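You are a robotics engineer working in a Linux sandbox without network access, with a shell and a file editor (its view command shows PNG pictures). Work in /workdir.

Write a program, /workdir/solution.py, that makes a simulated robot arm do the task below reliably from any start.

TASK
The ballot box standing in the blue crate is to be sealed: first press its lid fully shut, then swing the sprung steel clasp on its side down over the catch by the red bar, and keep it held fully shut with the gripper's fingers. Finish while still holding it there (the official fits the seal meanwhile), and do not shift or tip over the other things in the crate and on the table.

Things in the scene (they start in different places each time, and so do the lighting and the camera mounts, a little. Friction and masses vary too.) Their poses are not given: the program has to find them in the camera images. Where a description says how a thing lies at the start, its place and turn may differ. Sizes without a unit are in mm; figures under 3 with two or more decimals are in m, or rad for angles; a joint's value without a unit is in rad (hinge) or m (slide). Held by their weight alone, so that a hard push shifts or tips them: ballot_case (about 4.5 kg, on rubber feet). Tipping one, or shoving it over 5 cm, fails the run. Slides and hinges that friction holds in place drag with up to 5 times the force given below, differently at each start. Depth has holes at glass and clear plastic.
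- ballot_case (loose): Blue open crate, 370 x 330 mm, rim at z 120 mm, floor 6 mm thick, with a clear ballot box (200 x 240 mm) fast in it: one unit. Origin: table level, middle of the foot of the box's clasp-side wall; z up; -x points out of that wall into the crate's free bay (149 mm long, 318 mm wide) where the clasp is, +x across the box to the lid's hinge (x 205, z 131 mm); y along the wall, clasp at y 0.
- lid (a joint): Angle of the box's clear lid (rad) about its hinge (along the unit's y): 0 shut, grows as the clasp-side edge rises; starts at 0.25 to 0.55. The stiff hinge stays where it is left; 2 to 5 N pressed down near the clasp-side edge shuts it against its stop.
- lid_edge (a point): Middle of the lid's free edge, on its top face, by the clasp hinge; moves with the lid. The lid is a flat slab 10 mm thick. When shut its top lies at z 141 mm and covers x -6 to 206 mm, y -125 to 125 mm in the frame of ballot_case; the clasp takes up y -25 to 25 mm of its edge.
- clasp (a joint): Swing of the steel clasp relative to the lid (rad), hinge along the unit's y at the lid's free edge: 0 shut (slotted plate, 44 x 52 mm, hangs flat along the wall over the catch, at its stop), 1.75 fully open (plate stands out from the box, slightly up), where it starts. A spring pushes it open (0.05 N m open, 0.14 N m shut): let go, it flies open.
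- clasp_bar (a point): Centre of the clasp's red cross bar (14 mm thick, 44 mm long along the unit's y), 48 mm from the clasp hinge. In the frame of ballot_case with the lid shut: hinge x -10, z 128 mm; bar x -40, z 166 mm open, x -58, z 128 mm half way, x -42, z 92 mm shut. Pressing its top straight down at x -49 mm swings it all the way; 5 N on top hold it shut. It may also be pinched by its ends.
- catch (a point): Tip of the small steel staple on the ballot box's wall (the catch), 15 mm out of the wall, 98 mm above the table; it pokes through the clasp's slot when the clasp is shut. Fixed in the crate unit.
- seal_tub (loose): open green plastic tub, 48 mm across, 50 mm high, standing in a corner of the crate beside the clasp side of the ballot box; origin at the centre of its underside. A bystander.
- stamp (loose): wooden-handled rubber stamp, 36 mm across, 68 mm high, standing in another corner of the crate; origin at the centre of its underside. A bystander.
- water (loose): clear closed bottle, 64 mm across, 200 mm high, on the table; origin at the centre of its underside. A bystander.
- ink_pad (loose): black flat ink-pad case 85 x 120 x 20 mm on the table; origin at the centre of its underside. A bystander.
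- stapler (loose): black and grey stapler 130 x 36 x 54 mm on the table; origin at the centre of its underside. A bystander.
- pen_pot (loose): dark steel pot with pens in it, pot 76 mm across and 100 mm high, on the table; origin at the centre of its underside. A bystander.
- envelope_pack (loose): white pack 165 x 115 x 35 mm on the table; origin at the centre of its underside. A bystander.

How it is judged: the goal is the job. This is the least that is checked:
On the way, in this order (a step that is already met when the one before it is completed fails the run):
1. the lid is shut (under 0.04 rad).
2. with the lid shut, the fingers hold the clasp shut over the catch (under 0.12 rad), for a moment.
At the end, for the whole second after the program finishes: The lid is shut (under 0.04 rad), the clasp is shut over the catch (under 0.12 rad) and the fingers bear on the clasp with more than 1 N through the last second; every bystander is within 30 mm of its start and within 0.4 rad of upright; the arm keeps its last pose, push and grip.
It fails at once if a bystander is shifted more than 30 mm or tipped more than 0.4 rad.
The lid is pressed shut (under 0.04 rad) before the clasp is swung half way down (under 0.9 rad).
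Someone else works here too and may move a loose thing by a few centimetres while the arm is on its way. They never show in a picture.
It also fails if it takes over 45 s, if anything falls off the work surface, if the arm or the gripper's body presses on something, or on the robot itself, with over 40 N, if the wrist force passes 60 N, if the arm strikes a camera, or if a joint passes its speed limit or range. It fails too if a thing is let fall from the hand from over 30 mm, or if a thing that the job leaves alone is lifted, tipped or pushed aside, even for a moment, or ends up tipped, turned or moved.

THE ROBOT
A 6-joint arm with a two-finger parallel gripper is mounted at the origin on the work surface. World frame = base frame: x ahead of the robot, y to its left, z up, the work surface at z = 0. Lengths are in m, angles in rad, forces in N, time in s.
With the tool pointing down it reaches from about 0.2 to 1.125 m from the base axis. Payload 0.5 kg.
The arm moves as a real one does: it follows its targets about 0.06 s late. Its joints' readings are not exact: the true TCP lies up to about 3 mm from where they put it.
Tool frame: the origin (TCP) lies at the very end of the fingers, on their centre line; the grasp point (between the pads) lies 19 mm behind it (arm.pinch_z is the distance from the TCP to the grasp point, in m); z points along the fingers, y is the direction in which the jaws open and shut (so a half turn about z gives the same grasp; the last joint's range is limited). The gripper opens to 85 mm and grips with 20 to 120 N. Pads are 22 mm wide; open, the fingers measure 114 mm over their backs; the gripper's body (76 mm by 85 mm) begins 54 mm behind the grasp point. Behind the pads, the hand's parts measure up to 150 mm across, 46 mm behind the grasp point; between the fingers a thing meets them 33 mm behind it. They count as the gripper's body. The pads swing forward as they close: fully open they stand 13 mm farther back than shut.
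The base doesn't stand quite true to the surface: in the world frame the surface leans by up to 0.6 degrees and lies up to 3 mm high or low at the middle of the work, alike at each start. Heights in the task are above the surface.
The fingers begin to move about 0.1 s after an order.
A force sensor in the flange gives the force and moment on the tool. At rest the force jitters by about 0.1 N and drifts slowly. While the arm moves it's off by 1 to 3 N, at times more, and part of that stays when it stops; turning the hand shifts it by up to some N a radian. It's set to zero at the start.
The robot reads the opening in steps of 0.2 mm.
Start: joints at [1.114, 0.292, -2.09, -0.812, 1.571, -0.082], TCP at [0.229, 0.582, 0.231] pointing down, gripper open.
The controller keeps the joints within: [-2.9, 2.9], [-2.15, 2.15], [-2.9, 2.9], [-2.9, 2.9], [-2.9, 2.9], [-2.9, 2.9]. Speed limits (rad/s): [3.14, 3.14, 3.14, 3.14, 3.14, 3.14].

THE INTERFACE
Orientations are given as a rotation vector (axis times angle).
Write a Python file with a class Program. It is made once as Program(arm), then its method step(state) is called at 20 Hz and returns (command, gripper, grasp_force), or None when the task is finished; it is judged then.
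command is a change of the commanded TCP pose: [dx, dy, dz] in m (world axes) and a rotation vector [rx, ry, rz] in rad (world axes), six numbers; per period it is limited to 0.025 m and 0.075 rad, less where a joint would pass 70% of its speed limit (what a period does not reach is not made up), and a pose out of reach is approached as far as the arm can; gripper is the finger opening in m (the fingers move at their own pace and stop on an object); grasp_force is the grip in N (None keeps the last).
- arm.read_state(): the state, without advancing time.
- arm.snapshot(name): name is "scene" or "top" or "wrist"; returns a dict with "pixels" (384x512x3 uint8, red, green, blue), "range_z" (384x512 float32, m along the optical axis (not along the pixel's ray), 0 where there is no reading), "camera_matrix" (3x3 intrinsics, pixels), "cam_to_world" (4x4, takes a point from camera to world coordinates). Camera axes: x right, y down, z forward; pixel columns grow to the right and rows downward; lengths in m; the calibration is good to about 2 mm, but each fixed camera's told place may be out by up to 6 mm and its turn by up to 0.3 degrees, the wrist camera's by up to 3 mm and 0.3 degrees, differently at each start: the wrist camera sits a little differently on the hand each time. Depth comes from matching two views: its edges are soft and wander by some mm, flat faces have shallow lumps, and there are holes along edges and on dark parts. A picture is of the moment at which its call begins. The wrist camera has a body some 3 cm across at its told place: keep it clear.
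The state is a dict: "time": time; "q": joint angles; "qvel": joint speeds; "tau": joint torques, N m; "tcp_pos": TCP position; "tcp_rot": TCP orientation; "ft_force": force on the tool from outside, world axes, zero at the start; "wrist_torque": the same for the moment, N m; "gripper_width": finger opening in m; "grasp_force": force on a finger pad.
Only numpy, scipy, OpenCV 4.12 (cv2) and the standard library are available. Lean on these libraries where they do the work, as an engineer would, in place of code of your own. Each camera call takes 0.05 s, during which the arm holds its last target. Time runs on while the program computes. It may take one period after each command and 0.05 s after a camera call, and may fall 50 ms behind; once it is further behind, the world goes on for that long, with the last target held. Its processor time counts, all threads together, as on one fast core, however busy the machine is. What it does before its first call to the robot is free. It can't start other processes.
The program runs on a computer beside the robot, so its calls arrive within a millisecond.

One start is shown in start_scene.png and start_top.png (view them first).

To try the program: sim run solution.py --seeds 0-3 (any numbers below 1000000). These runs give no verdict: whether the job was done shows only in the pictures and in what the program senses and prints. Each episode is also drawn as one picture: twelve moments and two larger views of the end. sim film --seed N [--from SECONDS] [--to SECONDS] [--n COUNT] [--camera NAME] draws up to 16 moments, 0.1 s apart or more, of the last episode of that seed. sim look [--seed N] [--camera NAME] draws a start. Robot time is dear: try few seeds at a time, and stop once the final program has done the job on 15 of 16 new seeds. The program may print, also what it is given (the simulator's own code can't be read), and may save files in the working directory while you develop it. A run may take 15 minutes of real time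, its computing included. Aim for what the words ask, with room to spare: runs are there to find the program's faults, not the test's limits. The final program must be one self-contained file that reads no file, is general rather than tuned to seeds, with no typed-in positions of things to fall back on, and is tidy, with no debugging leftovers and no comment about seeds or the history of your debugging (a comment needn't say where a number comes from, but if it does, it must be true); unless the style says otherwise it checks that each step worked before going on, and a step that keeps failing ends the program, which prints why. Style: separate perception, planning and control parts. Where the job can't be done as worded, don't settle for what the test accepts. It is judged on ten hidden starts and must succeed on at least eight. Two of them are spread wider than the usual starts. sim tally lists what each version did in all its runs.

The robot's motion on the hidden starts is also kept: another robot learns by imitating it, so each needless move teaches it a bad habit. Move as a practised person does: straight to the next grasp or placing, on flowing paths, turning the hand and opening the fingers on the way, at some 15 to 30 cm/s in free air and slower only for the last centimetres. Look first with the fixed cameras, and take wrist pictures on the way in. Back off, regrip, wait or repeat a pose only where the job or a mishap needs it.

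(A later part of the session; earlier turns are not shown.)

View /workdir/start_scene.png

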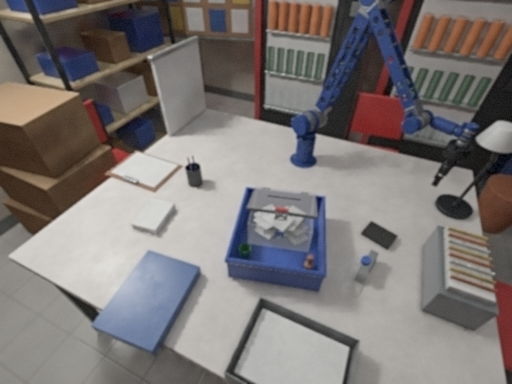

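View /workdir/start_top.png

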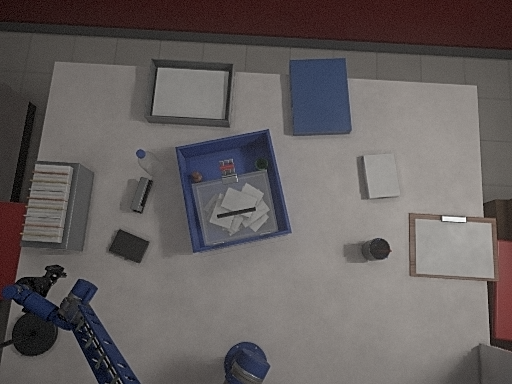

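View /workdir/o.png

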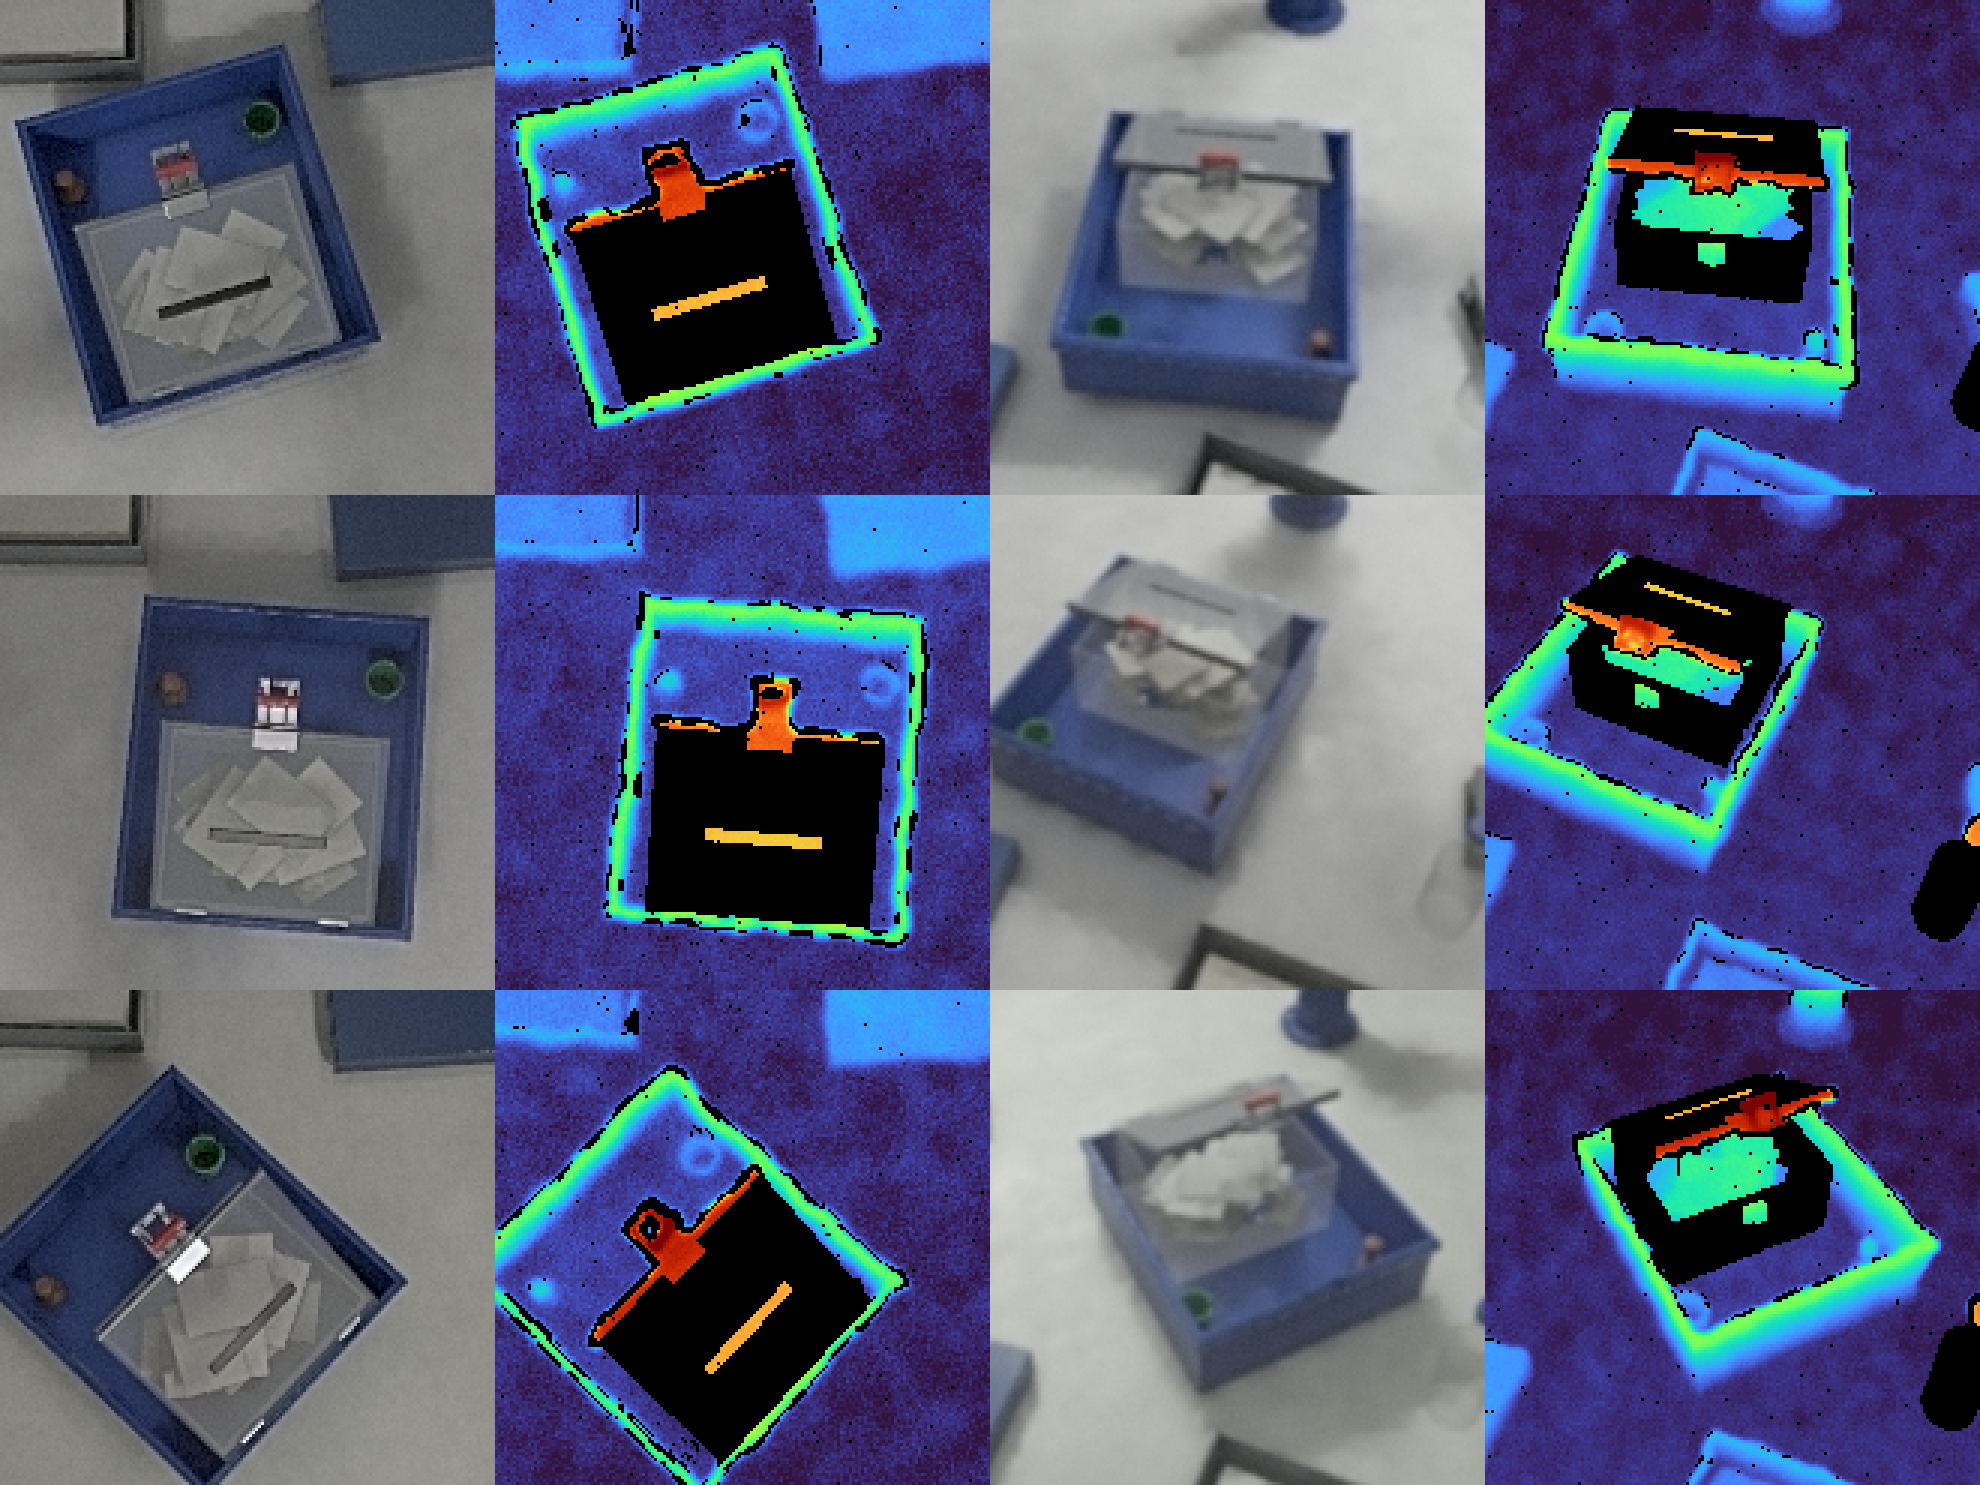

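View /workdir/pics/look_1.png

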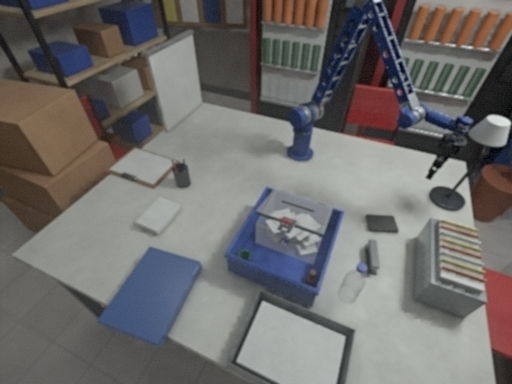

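```bash
cd /workdir; cat > p1.py <<'E'
import pickle,glob,cv2,numpy as np
fs=sorted(glob.glob('data/s*.pkl'))
D=[pickle.load(open(f,'rb')) for f in fs]
def cloud(s):
    K=s['camera_matrix'];T=s['cam_to_world'];z=s['range_z']
    v,u=np.indices(z.shape)
    P=np.stack([(u-K[0,2])/K[0,0]*z,(v-K[1,2])/K[1,1]*z,z],-1)
    return P@T[:3,:3].T+T[:3,3]
ims=[]
for d in D:
  for n in ('top','scene'):
    s=d[n];P=cloud(s);hsv=cv2.cvtColor(s['pixels'],cv2.COLOR_RGB2HSV);ok=s['range_z']>0
    blue=(hsv[...,0]>100)&(hsv[...,0]<130)&(hsv[...,1]>90)&ok
    m=blue&(P[...,2]>.07)&(P[...,2]<.135)&(P[...,0]>.25)&(P[...,0]<1)&(abs(P[...,1])<.5)
    r=cv2.minAreaRect(P[m][:,:2].astype(np.float32))
    red=((hsv[...,0]<8)|(hsv[...,0]>170))&(hsv[...,1]>90)&ok&(P[...,2]>.15)&(np.linalg.norm(P[...,:2]-r[0],axis=-1)<.2)
    tab=ok&(abs(P[...,2])<.015)&(np.linalg.norm(P[...,:2]-r[0],axis=-1)<.4)&(hsv[...,1]<50)
    A=np.c_[P[tab][:,:2]-r[0],np.ones(tab.sum())];pl=np.linalg.lstsq(A,P[tab][:,2],rcond=None)[0]
    print(n,np.round(r[0],3),np.round(r[1],3),round(r[2],1),red.sum(),np.median(P[red],0).round(3),np.median(hsv[red],0),np.median(hsv[m],0),pl.round(4))
E
python3 p1.py
```

```text
top [ 0.655 -0.111] [0.422 0.727] 8.1 32 [0.654 0.069 0.257] [177.  104.  117.5] [112. 134.  85.] [ 0.0064  0.0084 -0.0019]
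scene [ 0.66  -0.116] [0.404 0.701] 8.1 8 [0.666 0.059 0.266] [179.   98.5 106. ] [112. 123. 109.] [ 0.009   0.0069 -0.0019]
top [ 0.619 -0.139] [0.391 0.535] 21.0 42 [ 0.606 -0.044  0.26 ] [178.  113.5  80.5] [112. 129.  76.] [ 0.0081  0.0023 -0.0019]
scene [ 0.611 -0.16 ] [0.406 0.603] 15.0 16 [ 0.6   -0.039  0.259] [  0.   96.5 154.5] [112. 117. 133.] [ 0.009  -0.0003 -0.0065]
top [ 0.637 -0.157] [0.414 0.603] 3.1 37 [ 0.645 -0.033  0.264] [177. 109.  90.] [114. 126.  71.] [0.0119 0.0039 0.0021]
scene [ 0.614 -0.153] [0.393 0.601] 2.0 11 [ 0.636 -0.029  0.263] [179.  97. 105.] [113. 125. 117.] [ 0.0063  0.0058 -0.0082]
top [ 0.64  -0.089] [0.817 0.393] 89.4 0 [nan nan nan] [nan nan nan] [113. 135.  88.] [0.0068 0.0021 0.0075]
scene [0.63  0.132] [0.339 0.377] 89.0 0 [nan nan nan] [nan nan nan] [112. 108. 114.] [0.0036 0.0088 0.0067]
top [0.599 0.099] [0.643 0.387] 85.7 13 [ 0.624 -0.056  0.234] [177.  95. 103.] [114. 116.  82.] [ 0.0081 -0.0005  0.0015]
scene [ 0.719 -0.118] [0.393 0.188] 47.4 0 [nan nan nan] [nan nan nan] [113. 109.  94.] [ 0.0094  0.004  -0.0012]
top [ 0.534 -0.094] [0.73  0.387] 81.1 26 [0.591 0.082 0.25 ] [178.  103.  113.5] [113. 136.  82.] [ 0.0067  0.0039 -0.0075]
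scene [ 0.535 -0.095] [0.703 0.378] 81.4 18 [0.599 0.081 0.261] [179. 106.  88.] [113. 122. 110.] [ 0.0063  0.0025 -0.0003]
top [ 0.511 -0.167] [0.598 0.388] 57.9 48 [ 0.584 -0.067  0.27 ] [178.  108.  112.5] [112. 126.  89.] [ 0.0081  0.0043 -0.0037]
scene [ 0.578 -0.063] [0.344 0.37 ] 60.0 0 [nan nan nan] [nan nan nan] [113.  99.  86.] [0.005  0.0047 0.0053]
top [ 0.532 -0.121] [0.698 0.388] 69.7 25 [0.626 0.024 0.234] [178. 119.  72.] [113. 147.  67.] [ 0.0124  0.0042 -0.0024]
scene [0.581 0.033] [0.358 0.377] 69.9 29 [0.625 0.024 0.238] [178. 100. 138.] [113. 120. 130.] [ 0.0055  0.0071 -0.0021]
top [ 0.637 -0.175] [0.398 0.589] 9.2 34 [ 0.645 -0.052  0.247] [176.5 107.   92.5] [113. 123.  78.] [0.0089 0.0031 0.0031]
scene [ 0.622 -0.174] [0.377 0.577] 8.1 5 [ 0.637 -0.05   0.255] [178.  93.  98.] [113. 125. 122.] [0.0083 0.0074 0.001 ]
top [ 0.58  -0.218] [0.386 0.505] 0.7 30 [ 0.593 -0.138  0.274] [177.  102.  112.5] [113. 125.  85.] [ 0.0054  0.0067 -0.0033]
scene [ 0.584 -0.133] [0.372 0.335] 2.5 0 [nan nan nan] [nan nan nan] [113. 108. 109.] [ 0.0104  0.0028 -0.0022]
top [0.558 0.046] [0.388 0.347] 48.0 32 [0.566 0.057 0.275] [178. 112. 106.] [113. 129.  71.] [ 0.0076  0.0049 -0.0017]
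scene [0.587 0.174] [0.213 0.434] 87.7 0 [nan nan nan] [nan nan nan] [113. 104.  95.] [ 0.0097  0.0019 -0.0019]
top [ 0.462 -0.146] [0.347 0.385] 45.3 36 [ 0.493 -0.18   0.228] [176.  109.5  94. ] [113. 129.  98.] [0.0048 0.0024 0.0045]
scene [ 0.466 -0.148] [0.343 0.369] 45.2 0 [nan nan nan] [nan nan nan] [113. 121.  99.] [ 0.0047  0.0007 -0.0036]
numpy/_core/fromnumeric.py:3860: RuntimeWarning: Mean of empty slice.
  return _methods._mean(a, axis=axis, dtype=dtype,
numpy/_core/_methods.py:136: RuntimeWarning: invalid value encountered in divide
  ret = um.true_divide(
```

```bash
cd /workdir; cat > p2.py <<'E'
import pickle,glob,cv2,numpy as np,time
from scipy.optimize import least_squares
def cloud(s):
    K=s['camera_matrix'];T=s['cam_to_world'];z=s['range_z']
    v,u=np.nonzero(z>0);z=z[v,u]
    P=np.stack([(u-K[0,2])/K[0,0]*z,(v-K[1,2])/K[1,1]*z,z],-1)
    return P@T[:3,:3].T+T[:3,3], cv2.cvtColor(s['pixels'],cv2.COLOR_RGB2HSV)[v,u], s['pixels'][v,u]
def walls(P,h): return P[(h[:,0]>100)&(h[:,0]<128)&(h[:,1]>70)&(P[:,2]>.05)&(P[:,2]<.135)&(np.hypot(P[:,0],P[:,1])>.15)]
def loc(P,p):
    c,s=np.cos(p[2]),np.sin(p[2]);return (P[:,:2]-p[:2])@np.array([[c,-s],[s,c]])
def res(p,W): return np.max(abs(loc(W,p))-[.182,.162],1)
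def find(d):
    C=[cloud(d[n]) for n in ('top','scene')]
    W=np.vstack([walls(*c[:2]) for c in C])
    G=(np.histogram2d(W[:,1],W[:,0],240,[[-1.2,1.2]]*2)[0]>0).astype(np.float32)
    best=None
    g=(np.indices((57,57))[::-1].reshape(2,-1).T-28)*.01
    for a in np.arange(0,np.pi,np.pi/36):
        t=np.exp(-(res(np.array([0,0,a]),g)/.012)**2).reshape(57,57).astype(np.float32)
        _,m,_,l=cv2.minMaxLoc(cv2.filter2D(G,-1,t))
        if best is None or m>best[0]: best=(m,np.array([l[0]*.01-1.195,l[1]*.01-1.195,a]))
    p=best[1];W=W[abs(res(p,W))<.03]
    p=least_squares(res,p,args=(W,),loss='cauchy',f_scale=.004).x
    P=C[0][0];L=loc(P,p);m=(abs(L[:,0])<.15)&(abs(L[:,1])<.03)&(P[:,2]>.16)&(P[:,2]<.32)
    if np.median(L[m,0])>0:p[2]+=np.pi
    return p,best[0],C
if __name__=='__main__':
  ims=[]
  for f in sorted(glob.glob('data/s*.pkl')):
    d=pickle.load(open(f,'rb'));t=time.time();p,m,C=find(d);print(p.round(3),m,time.time()-t)
    im=np.zeros((330,460,3),np.uint8)
    for (P,h,rgb),col in zip(C,((0,255,0),(255,0,255))):
        L=loc(P,p);m=(abs(L[:,1])<.03)&(abs(L[:,0])<.22)&(P[:,2]<.31)&(P[:,2]>-.01)
        for x,z in zip(L[m,0],P[m,2]): im[int(315-z*1000),int(x*1000+230)]=col
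    for a in (0,.25,.4,.55):
        cv2.circle(im,(int(230+175+(-245*np.cos(a)+35*np.sin(a))),int(315-131-245*np.sin(a)-35*np.cos(a))),7,(0,0,255))
    for x in(-185,185):cv2.line(im,(230+x,315),(230+x,195),(90,90,90))
    ims.append(im)
  cv2.imwrite('o.png',np.vstack([np.hstack(ims[i:i+4]) for i in (0,4,8)]))
E
python3 p2.py
```

View /workdir/o.png

```text
[0.632 0.059 3.389] 253.20115661621094 0.12246894836425781
[ 0.579 -0.048  3.525] 232.1340789794922 0.10841131210327148
[ 0.613 -0.032  3.254] 238.5839080810547 0.10120439529418945
[0.63  0.137 3.128] 247.04580688476562 0.10300540924072266
[ 0.583 -0.048  3.071] 223.79974365234375 0.11402058601379395
[0.56  0.089 2.981] 229.13523864746094 0.09960603713989258
[ 0.572 -0.055  2.594] 230.52996826171875 0.10067105293273926
[0.585 0.041 2.801] 239.41943359375 0.1088862419128418
[ 0.604 -0.053  3.298] 244.60531616210938 0.10575985908508301
[ 0.577 -0.131  0.018] 247.90744018554688 0.10712933540344238
[0.554 0.046 0.832] 232.78794860839844 0.10389399528503418
[ 0.458 -0.141  2.357] 240.5311737060547 0.101898193359375
```

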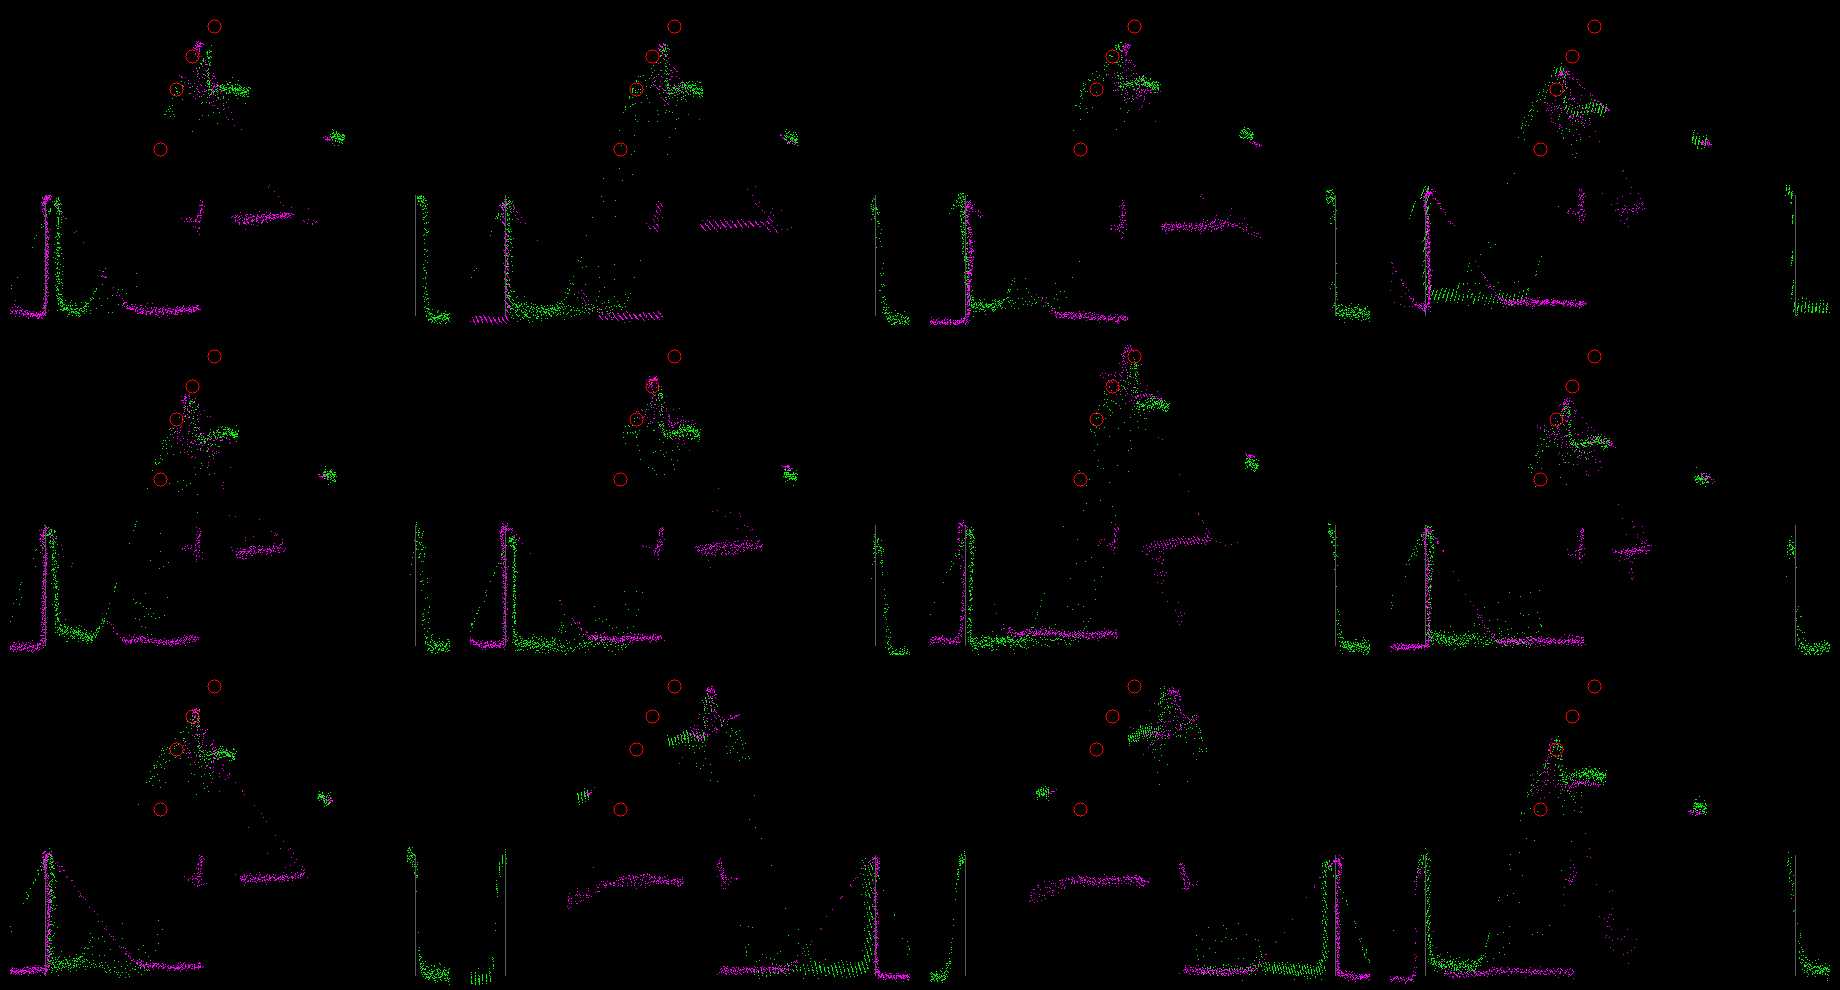

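```bash
cd /workdir; cat > solution.py <<'E'
"""Press the ballot box's lid shut, swing its clasp down and hold it there.

The shut fingers point down and are used as one flat-ended pusher. Perception
finds the crate and the red bar, planning turns them into fingertip paths, and
control follows the paths and ends each press by force.
"""
from dataclasses import dataclass, replace

import cv2
import numpy as np
from scipy.optimize import least_squares
from scipy.spatial.transform import Rotation

DT = 0.05
UP = np.array([0.0, 0.0, 1.0])

# The crate unit, in its own frame (m, rad). Pairs are (x, z) unless noted.
CRATE_MIDDLE_X = 0.030
CRATE_HALF = np.array([0.182, 0.162])  # (x, y), to the middle of the walls
FLOOR_Z = 0.006
LID_HINGE = np.array([0.205, 0.131])
LID_TOP_Z = 0.141
CLASP_HINGE = np.array([-0.010, 0.128])
BAR_SHUT = np.array([-0.042, 0.092])
BAR_RADIUS = 0.007
CLASP_OPEN = 1.75
PAD_HALF = 0.011


class StepFailed(Exception):
    """A step of the job could not be done."""


# ---------------------------------------------------------------- geometry

def swing(point, hinge, angle):
    """Turn an (x, z) point about a hinge; a positive angle lifts the -x side."""
    c, s = np.cos(angle), np.sin(angle)
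    return hinge + np.array([[c, s], [-s, c]]) @ (point - hinge)


def swing_angle(point, reference, hinge):
    """The angle that swings `reference` to the direction of `point`."""
    a, b = reference - hinge, point - hinge
    return np.arctan2(a[1] * b[0] - a[0] * b[1], a @ b)


def bar_centre(lid, clasp):
    return swing(swing(BAR_SHUT, CLASP_HINGE, clasp), LID_HINGE, lid)


@dataclass(frozen=True)
class Case:
    """Pose of the crate unit and the angle of its lid."""
    origin: np.ndarray
    yaw: float
    lid: float = 0.0

    @property
    def axes(self):
        c, s = np.cos(self.yaw), np.sin(self.yaw)
        return np.array([[c, -s, 0.0], [s, c, 0.0], [0.0, 0.0, 1.0]])

    def local(self, points):
        return (points - self.origin) @ self.axes

    def world(self, xz):
        """World position of (x, z) points in the unit's middle plane."""
        return self.origin + np.asarray(xz) @ self.axes[:, [0, 2]].T


# -------------------------------------------------------------- perception

class View:
    """One picture as a coloured point cloud in the world frame."""

    def __init__(self, shot):
        k, pose = shot["camera_matrix"], shot["cam_to_world"]
        v, u = np.nonzero(shot["range_z"] > 0)
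        z = shot["range_z"][v, u]
        rays = np.stack([(u - k[0, 2]) / k[0, 0] * z, (v - k[1, 2]) / k[1, 1] * z, z], 1)
        self.eye = pose[:3, 3]
        self.points = rays @ pose[:3, :3].T + self.eye
        hue, sat, val = cv2.cvtColor(shot["pixels"], cv2.COLOR_RGB2HSV)[v, u].T
        self.blue = self.points[(hue > 100) & (hue < 128) & (sat > 70) & (val > 25)]
        self.red = self.points[((hue < 8) | (hue > 168)) & (sat > 80) & (val > 40)]


def wall_points(blue):
    high = (blue[:, 2] > 0.05) & (blue[:, 2] < 0.135)
    off_base = np.hypot(blue[:, 0], blue[:, 1]) > 0.15
    return blue[high & off_base, :2]


def wall_distance(pose, xy):
    """Signed distance to the walls of a crate with middle and yaw `pose`."""
    c, s = np.cos(pose[2]), np.sin(pose[2])
    return np.max(np.abs((xy - pose[:2]) @ np.array([[c, -s], [s, c]])) - CRATE_HALF, axis=1)


def fit_walls(pose, xy, scales):
    xy = xy[::max(1, len(xy) // 1500)]
    for scale in scales:
        near = xy[np.abs(wall_distance(pose, xy)) < 5 * scale]
        if len(near) < 150:
            return None
        pose = least_squares(wall_distance, pose, args=(near,), loss="cauchy",
                             f_scale=scale, xtol=1e-4, max_nfev=15).x
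    return pose


def search_walls(xy):
    """Coarse crate pose: the best match of its outline in a plan of the wall points."""
    cell, reach, half = 0.01, 1.2, 28
    plan = np.histogram2d(xy[:, 1], xy[:, 0], round(2 * reach / cell), [[-reach, reach]] * 2)[0]
    plan = (plan > 0).astype(np.float32)
    size = 2 * half + 1
    grid = (np.indices((size, size))[::-1].reshape(2, -1).T - half) * cell
    matches = []
    for yaw in np.arange(0.0, np.pi, np.pi / 36):
        outline = np.exp(-(wall_distance(np.array([0, 0, yaw]), grid) / 0.012) ** 2)
        _, score, _, (i, j) = cv2.minMaxLoc(cv2.filter2D(plan, -1, outline.reshape(size, size)))
        matches.append((score, (i + 0.5) * cell - reach, (j + 0.5) * cell - reach, yaw))
    return np.array(max(matches)[1:])


def case_from_walls(pose, z, lid=0.0):
    xy = pose[:2] - CRATE_MIDDLE_X * np.array([np.cos(pose[2]), np.sin(pose[2])])
    return Case(np.append(xy, z), pose[2], lid)


def bay_floor(case, blue):
    """Heights of the blue floor points seen in the free bay."""
    x, y, z = case.local(blue).T
    return blue[(x > -0.13) & (x < -0.03) & (np.abs(y) < 0.09) & (z < 0.03), 2]


def find_case(views):
    """The crate unit and its lid angle from the fixed cameras, or None."""
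    blue = np.vstack([view.blue for view in views])
    walls = wall_points(blue)
    pose = fit_walls(search_walls(walls), walls, (0.005,))
    if pose is None:
        return None
    # The floor gives depth only in the bay: the clear box hides it at the other end.
    case = max((case_from_walls(pose + [0, 0, turn], 0.0) for turn in (0.0, np.pi)),
               key=lambda c: len(bay_floor(c, blue)))
    x, y, z = case.local(np.vstack([view.points for view in views])).T
    clasp = z[(np.abs(x) < 0.06) & (np.abs(y) < 0.03) & (z > 0.14) & (z < 0.35)]
    if len(clasp) < 20:
        return None
    lids = np.linspace(0.0, 0.8, 17)
    heights = [bar_centre(lid, CLASP_OPEN)[1] for lid in lids]
    return replace(case, lid=np.interp(np.percentile(clasp, 95), heights, lids))


def find_bar(view, case):
    """World position of the red bar's centre in a wrist view, or None."""
    local = case.local(view.red)
    x, y, z = local.T
    local = local[(np.abs(x + 0.02) < 0.07) & (np.abs(y) < 0.05) & (z > 0.075) & (z < 0.35)]
    if len(local) < 30:
        return None
    local = local[np.linalg.norm((local - np.median(local, 0))[:, [0, 2]], axis=1) < 0.015]
    if len(local) < 30:
        return None
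    face = np.median(local, 0)
    face[1] = np.percentile(local[:, 1], [3, 97]).mean()
    sight = (face - case.local(view.eye)) * [1, 0, 1]
    centre = face + 0.85 * BAR_RADIUS * sight / np.linalg.norm(sight)
    return case.origin + case.axes @ centre


def track_case(view, case):
    """Update the unit's pose and lid angle from a wrist view of the open clasp, or None."""
    middle = case.world([CRATE_MIDDLE_X, 0.0])
    pose = fit_walls(np.append(middle[:2], case.yaw), wall_points(view.blue), (0.015, 0.004))
    if pose is None:
        return None
    case = case_from_walls(pose, case.origin[2], case.lid)
    floor = bay_floor(case, view.blue)
    if len(floor) > 200:
        case = case_from_walls(pose, np.median(floor) - FLOOR_Z, case.lid)
    bar = find_bar(view, case)
    if bar is None:
        return case
    return replace(case, lid=swing_angle(case.local(bar)[[0, 2]], bar_centre(0.0, CLASP_OPEN), LID_HINGE))


# ---------------------------------------------------------------- planning

LID_SPOT = np.array([0.026, LID_TOP_Z])


def hand_rotation(case):
    """Fingers down, jaws along the bar, the wrist camera on the side of the bay."""
    return Rotation.from_matrix(case.axes @ np.diag([-1.0, 1.0, -1.0]))


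def bezier(*controls):
    points = np.array(controls)[:, None, :]
    t = np.linspace(0.0, 1.0, 80)[:, None]
    while len(points) > 1:
        points = (1 - t) * points[:-1] + t * points[1:]
    return points[0]


def lid_tip(case, lid):
    """TCP position at which the fingers' front edge meets the lid at this angle."""
    return case.world(swing(LID_SPOT, LID_HINGE, lid) + [PAD_HALF, 0.0])


def clasp_tip(case, clasp):
    """TCP position at which the fingers' end lies centred on the bar."""
    return case.world(bar_centre(0.0, clasp) + [0.0, BAR_RADIUS])


def path_to_lid(start, velocity, case):
    goal = lid_tip(case, case.lid) + 0.012 * UP
    span = np.linalg.norm((goal - start)[:2])
    speed = np.linalg.norm(velocity)
    if speed > 0.02:
        lead = start + velocity / speed * min(span, 0.15) / 2
    else:
        lead = start + 0.25 * (goal - start)
        lead[2] = max(start[2], goal[2] + 0.13)
    top = goal + UP * (0.16 if speed <= 0.02 else 0.8 * max(start[2] - goal[2], 0.03))
    return bezier(start, lead, top, goal)


def lid_arc(case, first, last):
    return np.array([lid_tip(case, a) for a in np.linspace(first, last, 30)])


def path_to_bar(start, case):
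    goal = clasp_tip(case, CLASP_OPEN) + 0.006 * UP
    top = goal[2] + 0.03
    return bezier(start, [*start[:2], top], [*goal[:2], top], goal)


def clasp_arc(case, first, last):
    return np.array([clasp_tip(case, a) for a in np.linspace(first, last, 40)])


class Path:
    """A polyline, addressed by the distance along it."""

    def __init__(self, *pieces):
        self.points = np.vstack(pieces)
        steps = np.linalg.norm(np.diff(self.points, axis=0), axis=1)
        self.marks = np.append(0.0, np.cumsum(steps))
        self.length = self.marks[-1]

    def at(self, distance):
        return np.array([np.interp(distance, self.marks, axis) for axis in self.points.T])


# ----------------------------------------------------------------- control

class Hand:
    """Keeps the commanded pose; its moves are generators of one command per period."""

    ACCEL = 0.7
    TURN_SPEED = 1.1
    TURN_ACCEL = 3.0

    def __init__(self, state):
        self.state = state
        self.pos = np.array(state["tcp_pos"])
        self.rot = Rotation.from_rotvec(state["tcp_rot"])
        self.goal_rot = self.rot
        self.velocity = np.zeros(3)
        self.turn_speed = 0.0
        self.force_zero = 0.0

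    def tare(self):
        self.force_zero = self.state["ft_force"][2]

    @property
    def push(self):
        """How hard the fingers press down."""
        return self.state["ft_force"][2] - self.force_zero

    def command(self, pos):
        """One period's step to `pos`, turning towards the goal orientation."""
        turn = (self.goal_rot * self.rot.inv()).as_rotvec()
        angle = np.linalg.norm(turn)
        self.turn_speed = min(self.TURN_SPEED, self.turn_speed + self.TURN_ACCEL * DT, 5.0 * angle)
        turn *= self.turn_speed * DT / max(angle, 1e-9)
        self.rot = Rotation.from_rotvec(turn) * self.rot
        shift, self.pos = pos - self.pos, pos
        self.velocity = shift / DT
        return np.concatenate([shift, turn])

    def follow(self, path, speed, end_speed=0.0, until=lambda: False):
        done, now = 0.0, np.linalg.norm(self.velocity)
        while not until():
            left = path.length - done
            braking = np.sqrt(end_speed ** 2 + self.ACCEL * left)
            now = min(max(speed, now - self.ACCEL * DT), now + self.ACCEL * DT, braking)
            if left < max(0.5 * now * DT, 1e-4):
                return False
            done = min(done + now * DT, path.length)
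            yield self.command(path.at(done))
        return True


class Program:
    def __init__(self, arm):
        self.arm = arm
        self.hand = Hand(arm.read_state())
        self.job = self.run()

    def step(self, state):
        self.hand.state = state
        try:
            return next(self.job), 0.0, 40.0
        except StopIteration:
            return None
        except StepFailed as failure:
            print("Stopped:", failure)
            return None

    def look(self, camera):
        return View(self.arm.snapshot(camera))

    def run(self):
        hand = self.hand
        case = find_case([self.look("top"), self.look("scene")])
        print(case)
        for span in (0.20, 0.08, 0.02):
            hand.goal_rot = hand_rotation(case)
            spot = lid_tip(case, case.lid)
            yield from hand.follow(Path(path_to_lid(hand.pos, hand.velocity, case)), 0.28, 0.06,
                                   lambda: np.linalg.norm((hand.pos - spot)[:2]) < span)
            view = self.look("wrist")
            case = track_case(view, case) or case
            print(hand.state["time"], case, case.local(find_bar(view, case)))
        yield from hand.follow(Path(path_to_lid(hand.pos, hand.velocity, case)), 0.28, 0.06)
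        hand.tare()
        yield from hand.follow(Path(hand.pos, lid_arc(case, case.lid, 0.04)), 0.08, 0.02, lambda: hand.push > 35)
        drag = hand.push
        yield from hand.follow(Path(hand.pos, lid_arc(case, 0.03, -0.05)), 0.015, 0.015, lambda: hand.push > drag + 8)
        view = self.look("wrist")
        print(hand.state["time"], track_case(view, case), case.local(find_bar(view, case)), case.local(hand.state["tcp_pos"]))
        yield from hand.follow(Path(path_to_bar(hand.pos, case)), 0.15, 0.05)
        view = self.look("wrist")
        hand.tare()
        yield from hand.follow(Path(hand.pos, clasp_arc(case, CLASP_OPEN, 0.25)), 0.07, 0.02, lambda: hand.push > 15)
        yield from hand.follow(Path(hand.pos, clasp_arc(case, 0.22, -0.3)), 0.012, 0.012, lambda: hand.push > 9)
        for _ in range(15):
            yield hand.command(hand.pos)
        view = self.look("wrist")
        print(hand.push, case.local(find_bar(view, case)), case.local(hand.state["tcp_pos"]))
E
cat > wrap.txt <<'E'

import pickle as _pk, os as _os
_P=Program
class _Arm:
    def __init__(s,a,log): s.a=a;s.log=log;s.pinch_z=a.pinch_z
    def read_state(s): return s.a.read_state()
    def snapshot(s,n):
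        st=s.a.read_state();r=s.a.snapshot(n);s.log['shots'].append((n,st,r));return r
class Program(_P):
    def __init__(s,arm):
        s.log={'shots':[],'steps':[]}
        super().__init__(_Arm(arm,s.log))
    def step(s,st):
        try: r=super().step(st)
        except Exception as e:
            import traceback;traceback.print_exc();print(repr(e));r=None
        s.log['steps'].append((st,s.hand.pos.copy(),s.hand.push))
        if r is None:
            import time
            f='/workdir/logs/%d_%d.pkl'%(time.time(),_os.getpid());s.log['case']=getattr(s,'case',None) and (s.case.origin,s.case.yaw)
            _pk.dump(s.log,open(f,'wb'));print(f)
        return r
E
mkdir -p logs; cat solution.py wrap.txt > dev.py; sim run dev.py --seeds 0-1
```

```text
seed 0: ran (3.18 s, 0.07 s of it while the program computed)
  peaks (forces smoothed over 0.04 s; joint_speed as a share of its limit): {'wrist_N': 2.6, 'joint_speed': 0.22}
  printed:
    Traceback (most recent call last):
      File "/workdir/dev.py", line 368, in step
        try: r=super().step(st)
               ~~~~~~~~~~~~^^^^
      File "/workdir/dev.py", line 317, in step
        return next(self.job), 0.0, 40.0
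               ~~~~^^^^^^^^^^
      File "/workdir/dev.py", line 338, in run
        print(hand.state["time"], case, case.local(find_bar(view, case)))
                                        ~~~~~~~~~~^^^^^^^^^^^^^^^^^^^^^^
      File "/workdir/dev.py", line 65, in local
        return (points - self.origin) @ self.axes
                ~~~~~~~^~~~~~~~~~~~~
    TypeError: unsupported operand type(s) for -: 'NoneType' and 'float'
    Case(origin=array([0.65931479, 0.13720262, 0.        ]), yaw=np.float64(3.1281815574180873), lid=np.float64(0.32465116285636564))
    TypeError("unsupported operand type(s) for -: 'NoneType' and 'float'")
    /workdir/logs/1799221776_2608.pkl
seed 1: ran (3.38 s, 0.08 s of it while the program computed)
  peaks (forces smoothed over 0.04 s; joint_speed as a share of its limit): {'wrist_N': 2.56, 'joint_speed': 0.22}
  printed:
    Traceback (most recent call last):
      File "/workdir/dev.py", line 368, in step
        try: r=super().step(st)
               ~~~~~~~~~~~~^^^^
      File "/workdir/dev.py", line 317, in step
        return next(self.job), 0.0, 40.0
               ~~~~^^^^^^^^^^
      File "/workdir/dev.py", line 338, in run
        print(hand.state["time"], case, case.local(find_bar(view, case)))
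                                        ~~~~~~~~~~^^^^^^^^^^^^^^^^^^^^^^
      File "/workdir/dev.py", line 65, in local
        return (points - self.origin) @ self.axes
                ~~~~~~~^~~~~~~~~~~~~
    TypeError: unsupported operand type(s) for -: 'NoneType' and 'float'
    Case(origin=array([0.6602592 , 0.06603618, 0.        ]), yaw=np.float64(3.3875836283572447), lid=np.float64(0.44627233692785123))
    TypeError("unsupported operand type(s) for -: 'NoneType' and 'float'")
    /workdir/logs/1799221776_2610.pkl
seed 0 drawn, picture: /workdir/pics/film_14_0.png
seed 1 drawn, picture: /workdir/pics/film_14_1.png
2 run
```

```bash
cd /workdir; cat > vs.py <<'E'
import pickle,sys,cv2,numpy as np
rows=[]
for f in sys.argv[1:]:
    L=pickle.load(open(f,'rb'));a=[];b=[]
    for n,st,s in L['shots']:
        if n!='wrist':continue
        K=s['camera_matrix'];T=s['cam_to_world'];z=s['range_z'];v,u=np.indices(z.shape)
        P=np.stack([(u-K[0,2])/K[0,0]*z,(v-K[1,2])/K[1,1]*z,z],-1)@T[:3,:3].T+T[:3,3]
        h=cv2.applyColorMap(np.clip(P[...,2]/.3*255+10,0,255).astype(np.uint8),cv2.COLORMAP_TURBO);h[z==0]=0
        a.append(s['pixels'][...,::-1]);b.append(h);print(st['time'],st['tcp_pos'],z[z>0].min())
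    rows+=[np.hstack(a),np.hstack(b)]
w=max(r.shape[1] for r in rows)
cv2.imwrite('o.png',np.vstack([np.pad(r,((0,0),(0,w-r.shape[1]),(0,0))) for r in rows]))
E
python3 vs.py logs/*
```

View /workdir/o.png

```text
1.825 [0.47390897 0.29269917 0.32354786] 0.057235777
2.0333 [0.4753705  0.22816811 0.34100233] 0.05605016
```

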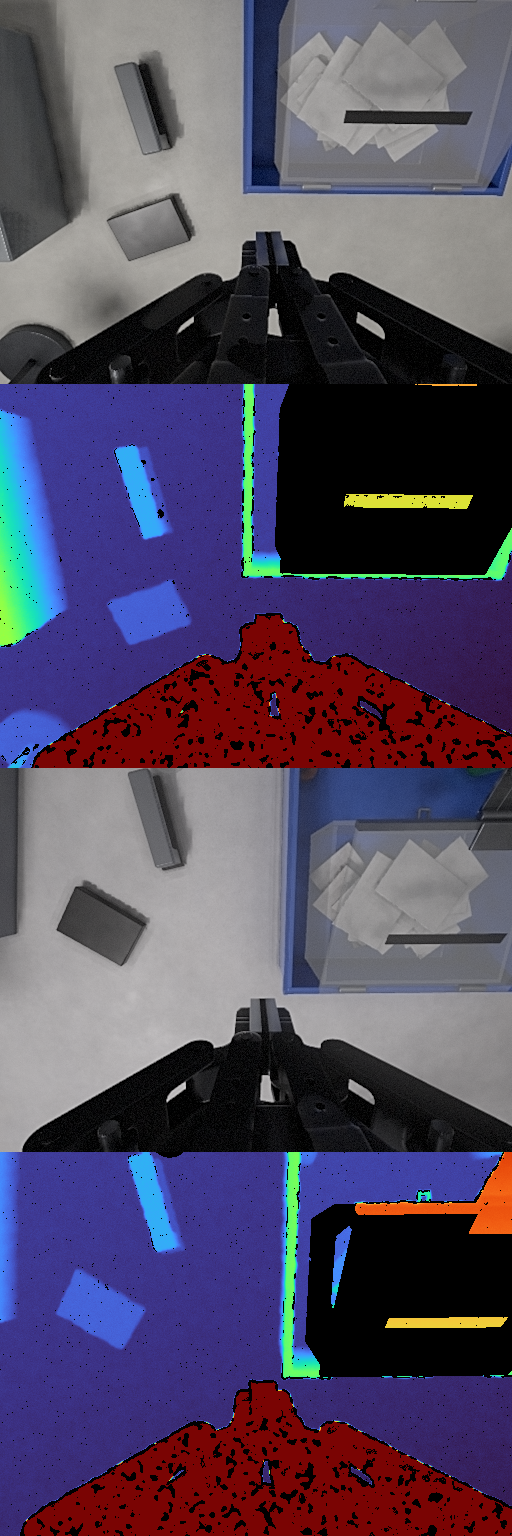

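```bash
cd /workdir; rm logs/*; sed -i 's/for span in (0.20, 0.08, 0.02)/for span in (0.09, 0.02)/; s/case.local(find_bar(view, case))/dbg(view, case)/' solution.py; cat >> solution.py <<'E'
def dbg(view, case):
    b = find_bar(view, case)
    return b if b is None else case.local(b).round(4)
E
cat solution.py wrap.txt > dev.py; sim run dev.py --seeds 0-1; python3 vs.py logs/*
```

View /workdir/o.png

```text
seed 0: ran (10.77 s, 0.07 s of it while the program computed)
  peaks (forces smoothed over 0.04 s; joint_speed as a share of its limit): {'wrist_N': 14.56, 'joint_speed': 0.22}
  printed:
    Case(origin=array([0.65931479, 0.13720262, 0.        ]), yaw=np.float64(3.1281815574180873), lid=np.float64(0.32465116285636564))
    2.225 Case(origin=array([0.66338646, 0.13812299, 0.00213973]), yaw=np.float64(3.136571951471421), lid=np.float64(0.2870614164990611)) [-0.0167  0.0013  0.2323]
    2.575 Case(origin=array([0.66358645, 0.13729654, 0.00253492]), yaw=np.float64(3.135922208923473), lid=np.float64(0.28839485697208606)) [-0.0159  0.0012  0.2323]
    4.525 Case(origin=array([0.62062444, 0.13611872, 0.00247684]), yaw=np.float64(3.132818630702576), lid=np.float64(-0.01870779934481636)) [-0.036   0.0017  0.166 ] [ 0.03620314 -0.00063767  0.13953653]
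    9.80758469724102 [-0.0399  0.0014  0.0922] [-0.03855084 -0.00096888  0.09772617]
    /workdir/logs/1799221802_4132.pkl
seed 1: ran (11.53 s, 0.08 s of it while the program computed)
  peaks (forces smoothed over 0.04 s; joint_speed as a share of its limit): {'wrist_N': 14.28, 'joint_speed': 0.22}
  printed:
    Case(origin=array([0.6602592 , 0.06603618, 0.        ]), yaw=np.float64(3.3875836283572447), lid=np.float64(0.44627233692785123))
    2.4333 Case(origin=array([0.66266116, 0.06399107, 0.00329977]), yaw=np.float64(3.41299178587648), lid=np.float64(0.4473970393304768)) [0.0049 0.0006 0.2647]
    2.8333 Case(origin=array([0.6618469 , 0.06215463, 0.00355255]), yaw=np.float64(3.409236237838098), lid=np.float64(0.4444312925469002)) [0.0037 0.0004 0.2647]
    5.1833 Case(origin=array([0.61718045, 0.0482722 , 0.00274301]), yaw=np.float64(3.3979771089052875), lid=np.float64(-0.02217536041652261)) [-0.0349  0.0011  0.1646] [ 0.03604238 -0.0007919   0.13814847]
    10.136479114316499 [-0.038   0.0012  0.0909] [-0.03686886 -0.00022687  0.09639837]
    /workdir/logs/1799221802_4133.pkl
seed 0 drawn, picture: /workdir/pics/film_16_0.png
seed 1 drawn, picture: /workdir/pics/film_16_1.png
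2 run
2.225 [0.54533365 0.20946949 0.30804886] 0.056633804
2.575 [0.5980925  0.15546124 0.27601569] 0.05707465
4.525 [0.6273875  0.13813949 0.14207145] 0.056960013
5.525 [0.69952633 0.13725836 0.18391108] 0.056727253
9.425 [0.70214216 0.13804681 0.10026109] 0.056788012
2.4333 [0.53882704 0.13834929 0.32720835] 0.056023885
2.8333 [0.59120557 0.06753929 0.29454275] 0.055857506
5.1833 [0.62687832 0.05338658 0.14170101] 0.056218497
6.1833 [0.69630742 0.07317429 0.18574831] 0.056304496
10.1833 [0.69734312 0.07212375 0.09995092] 0.056376714
```

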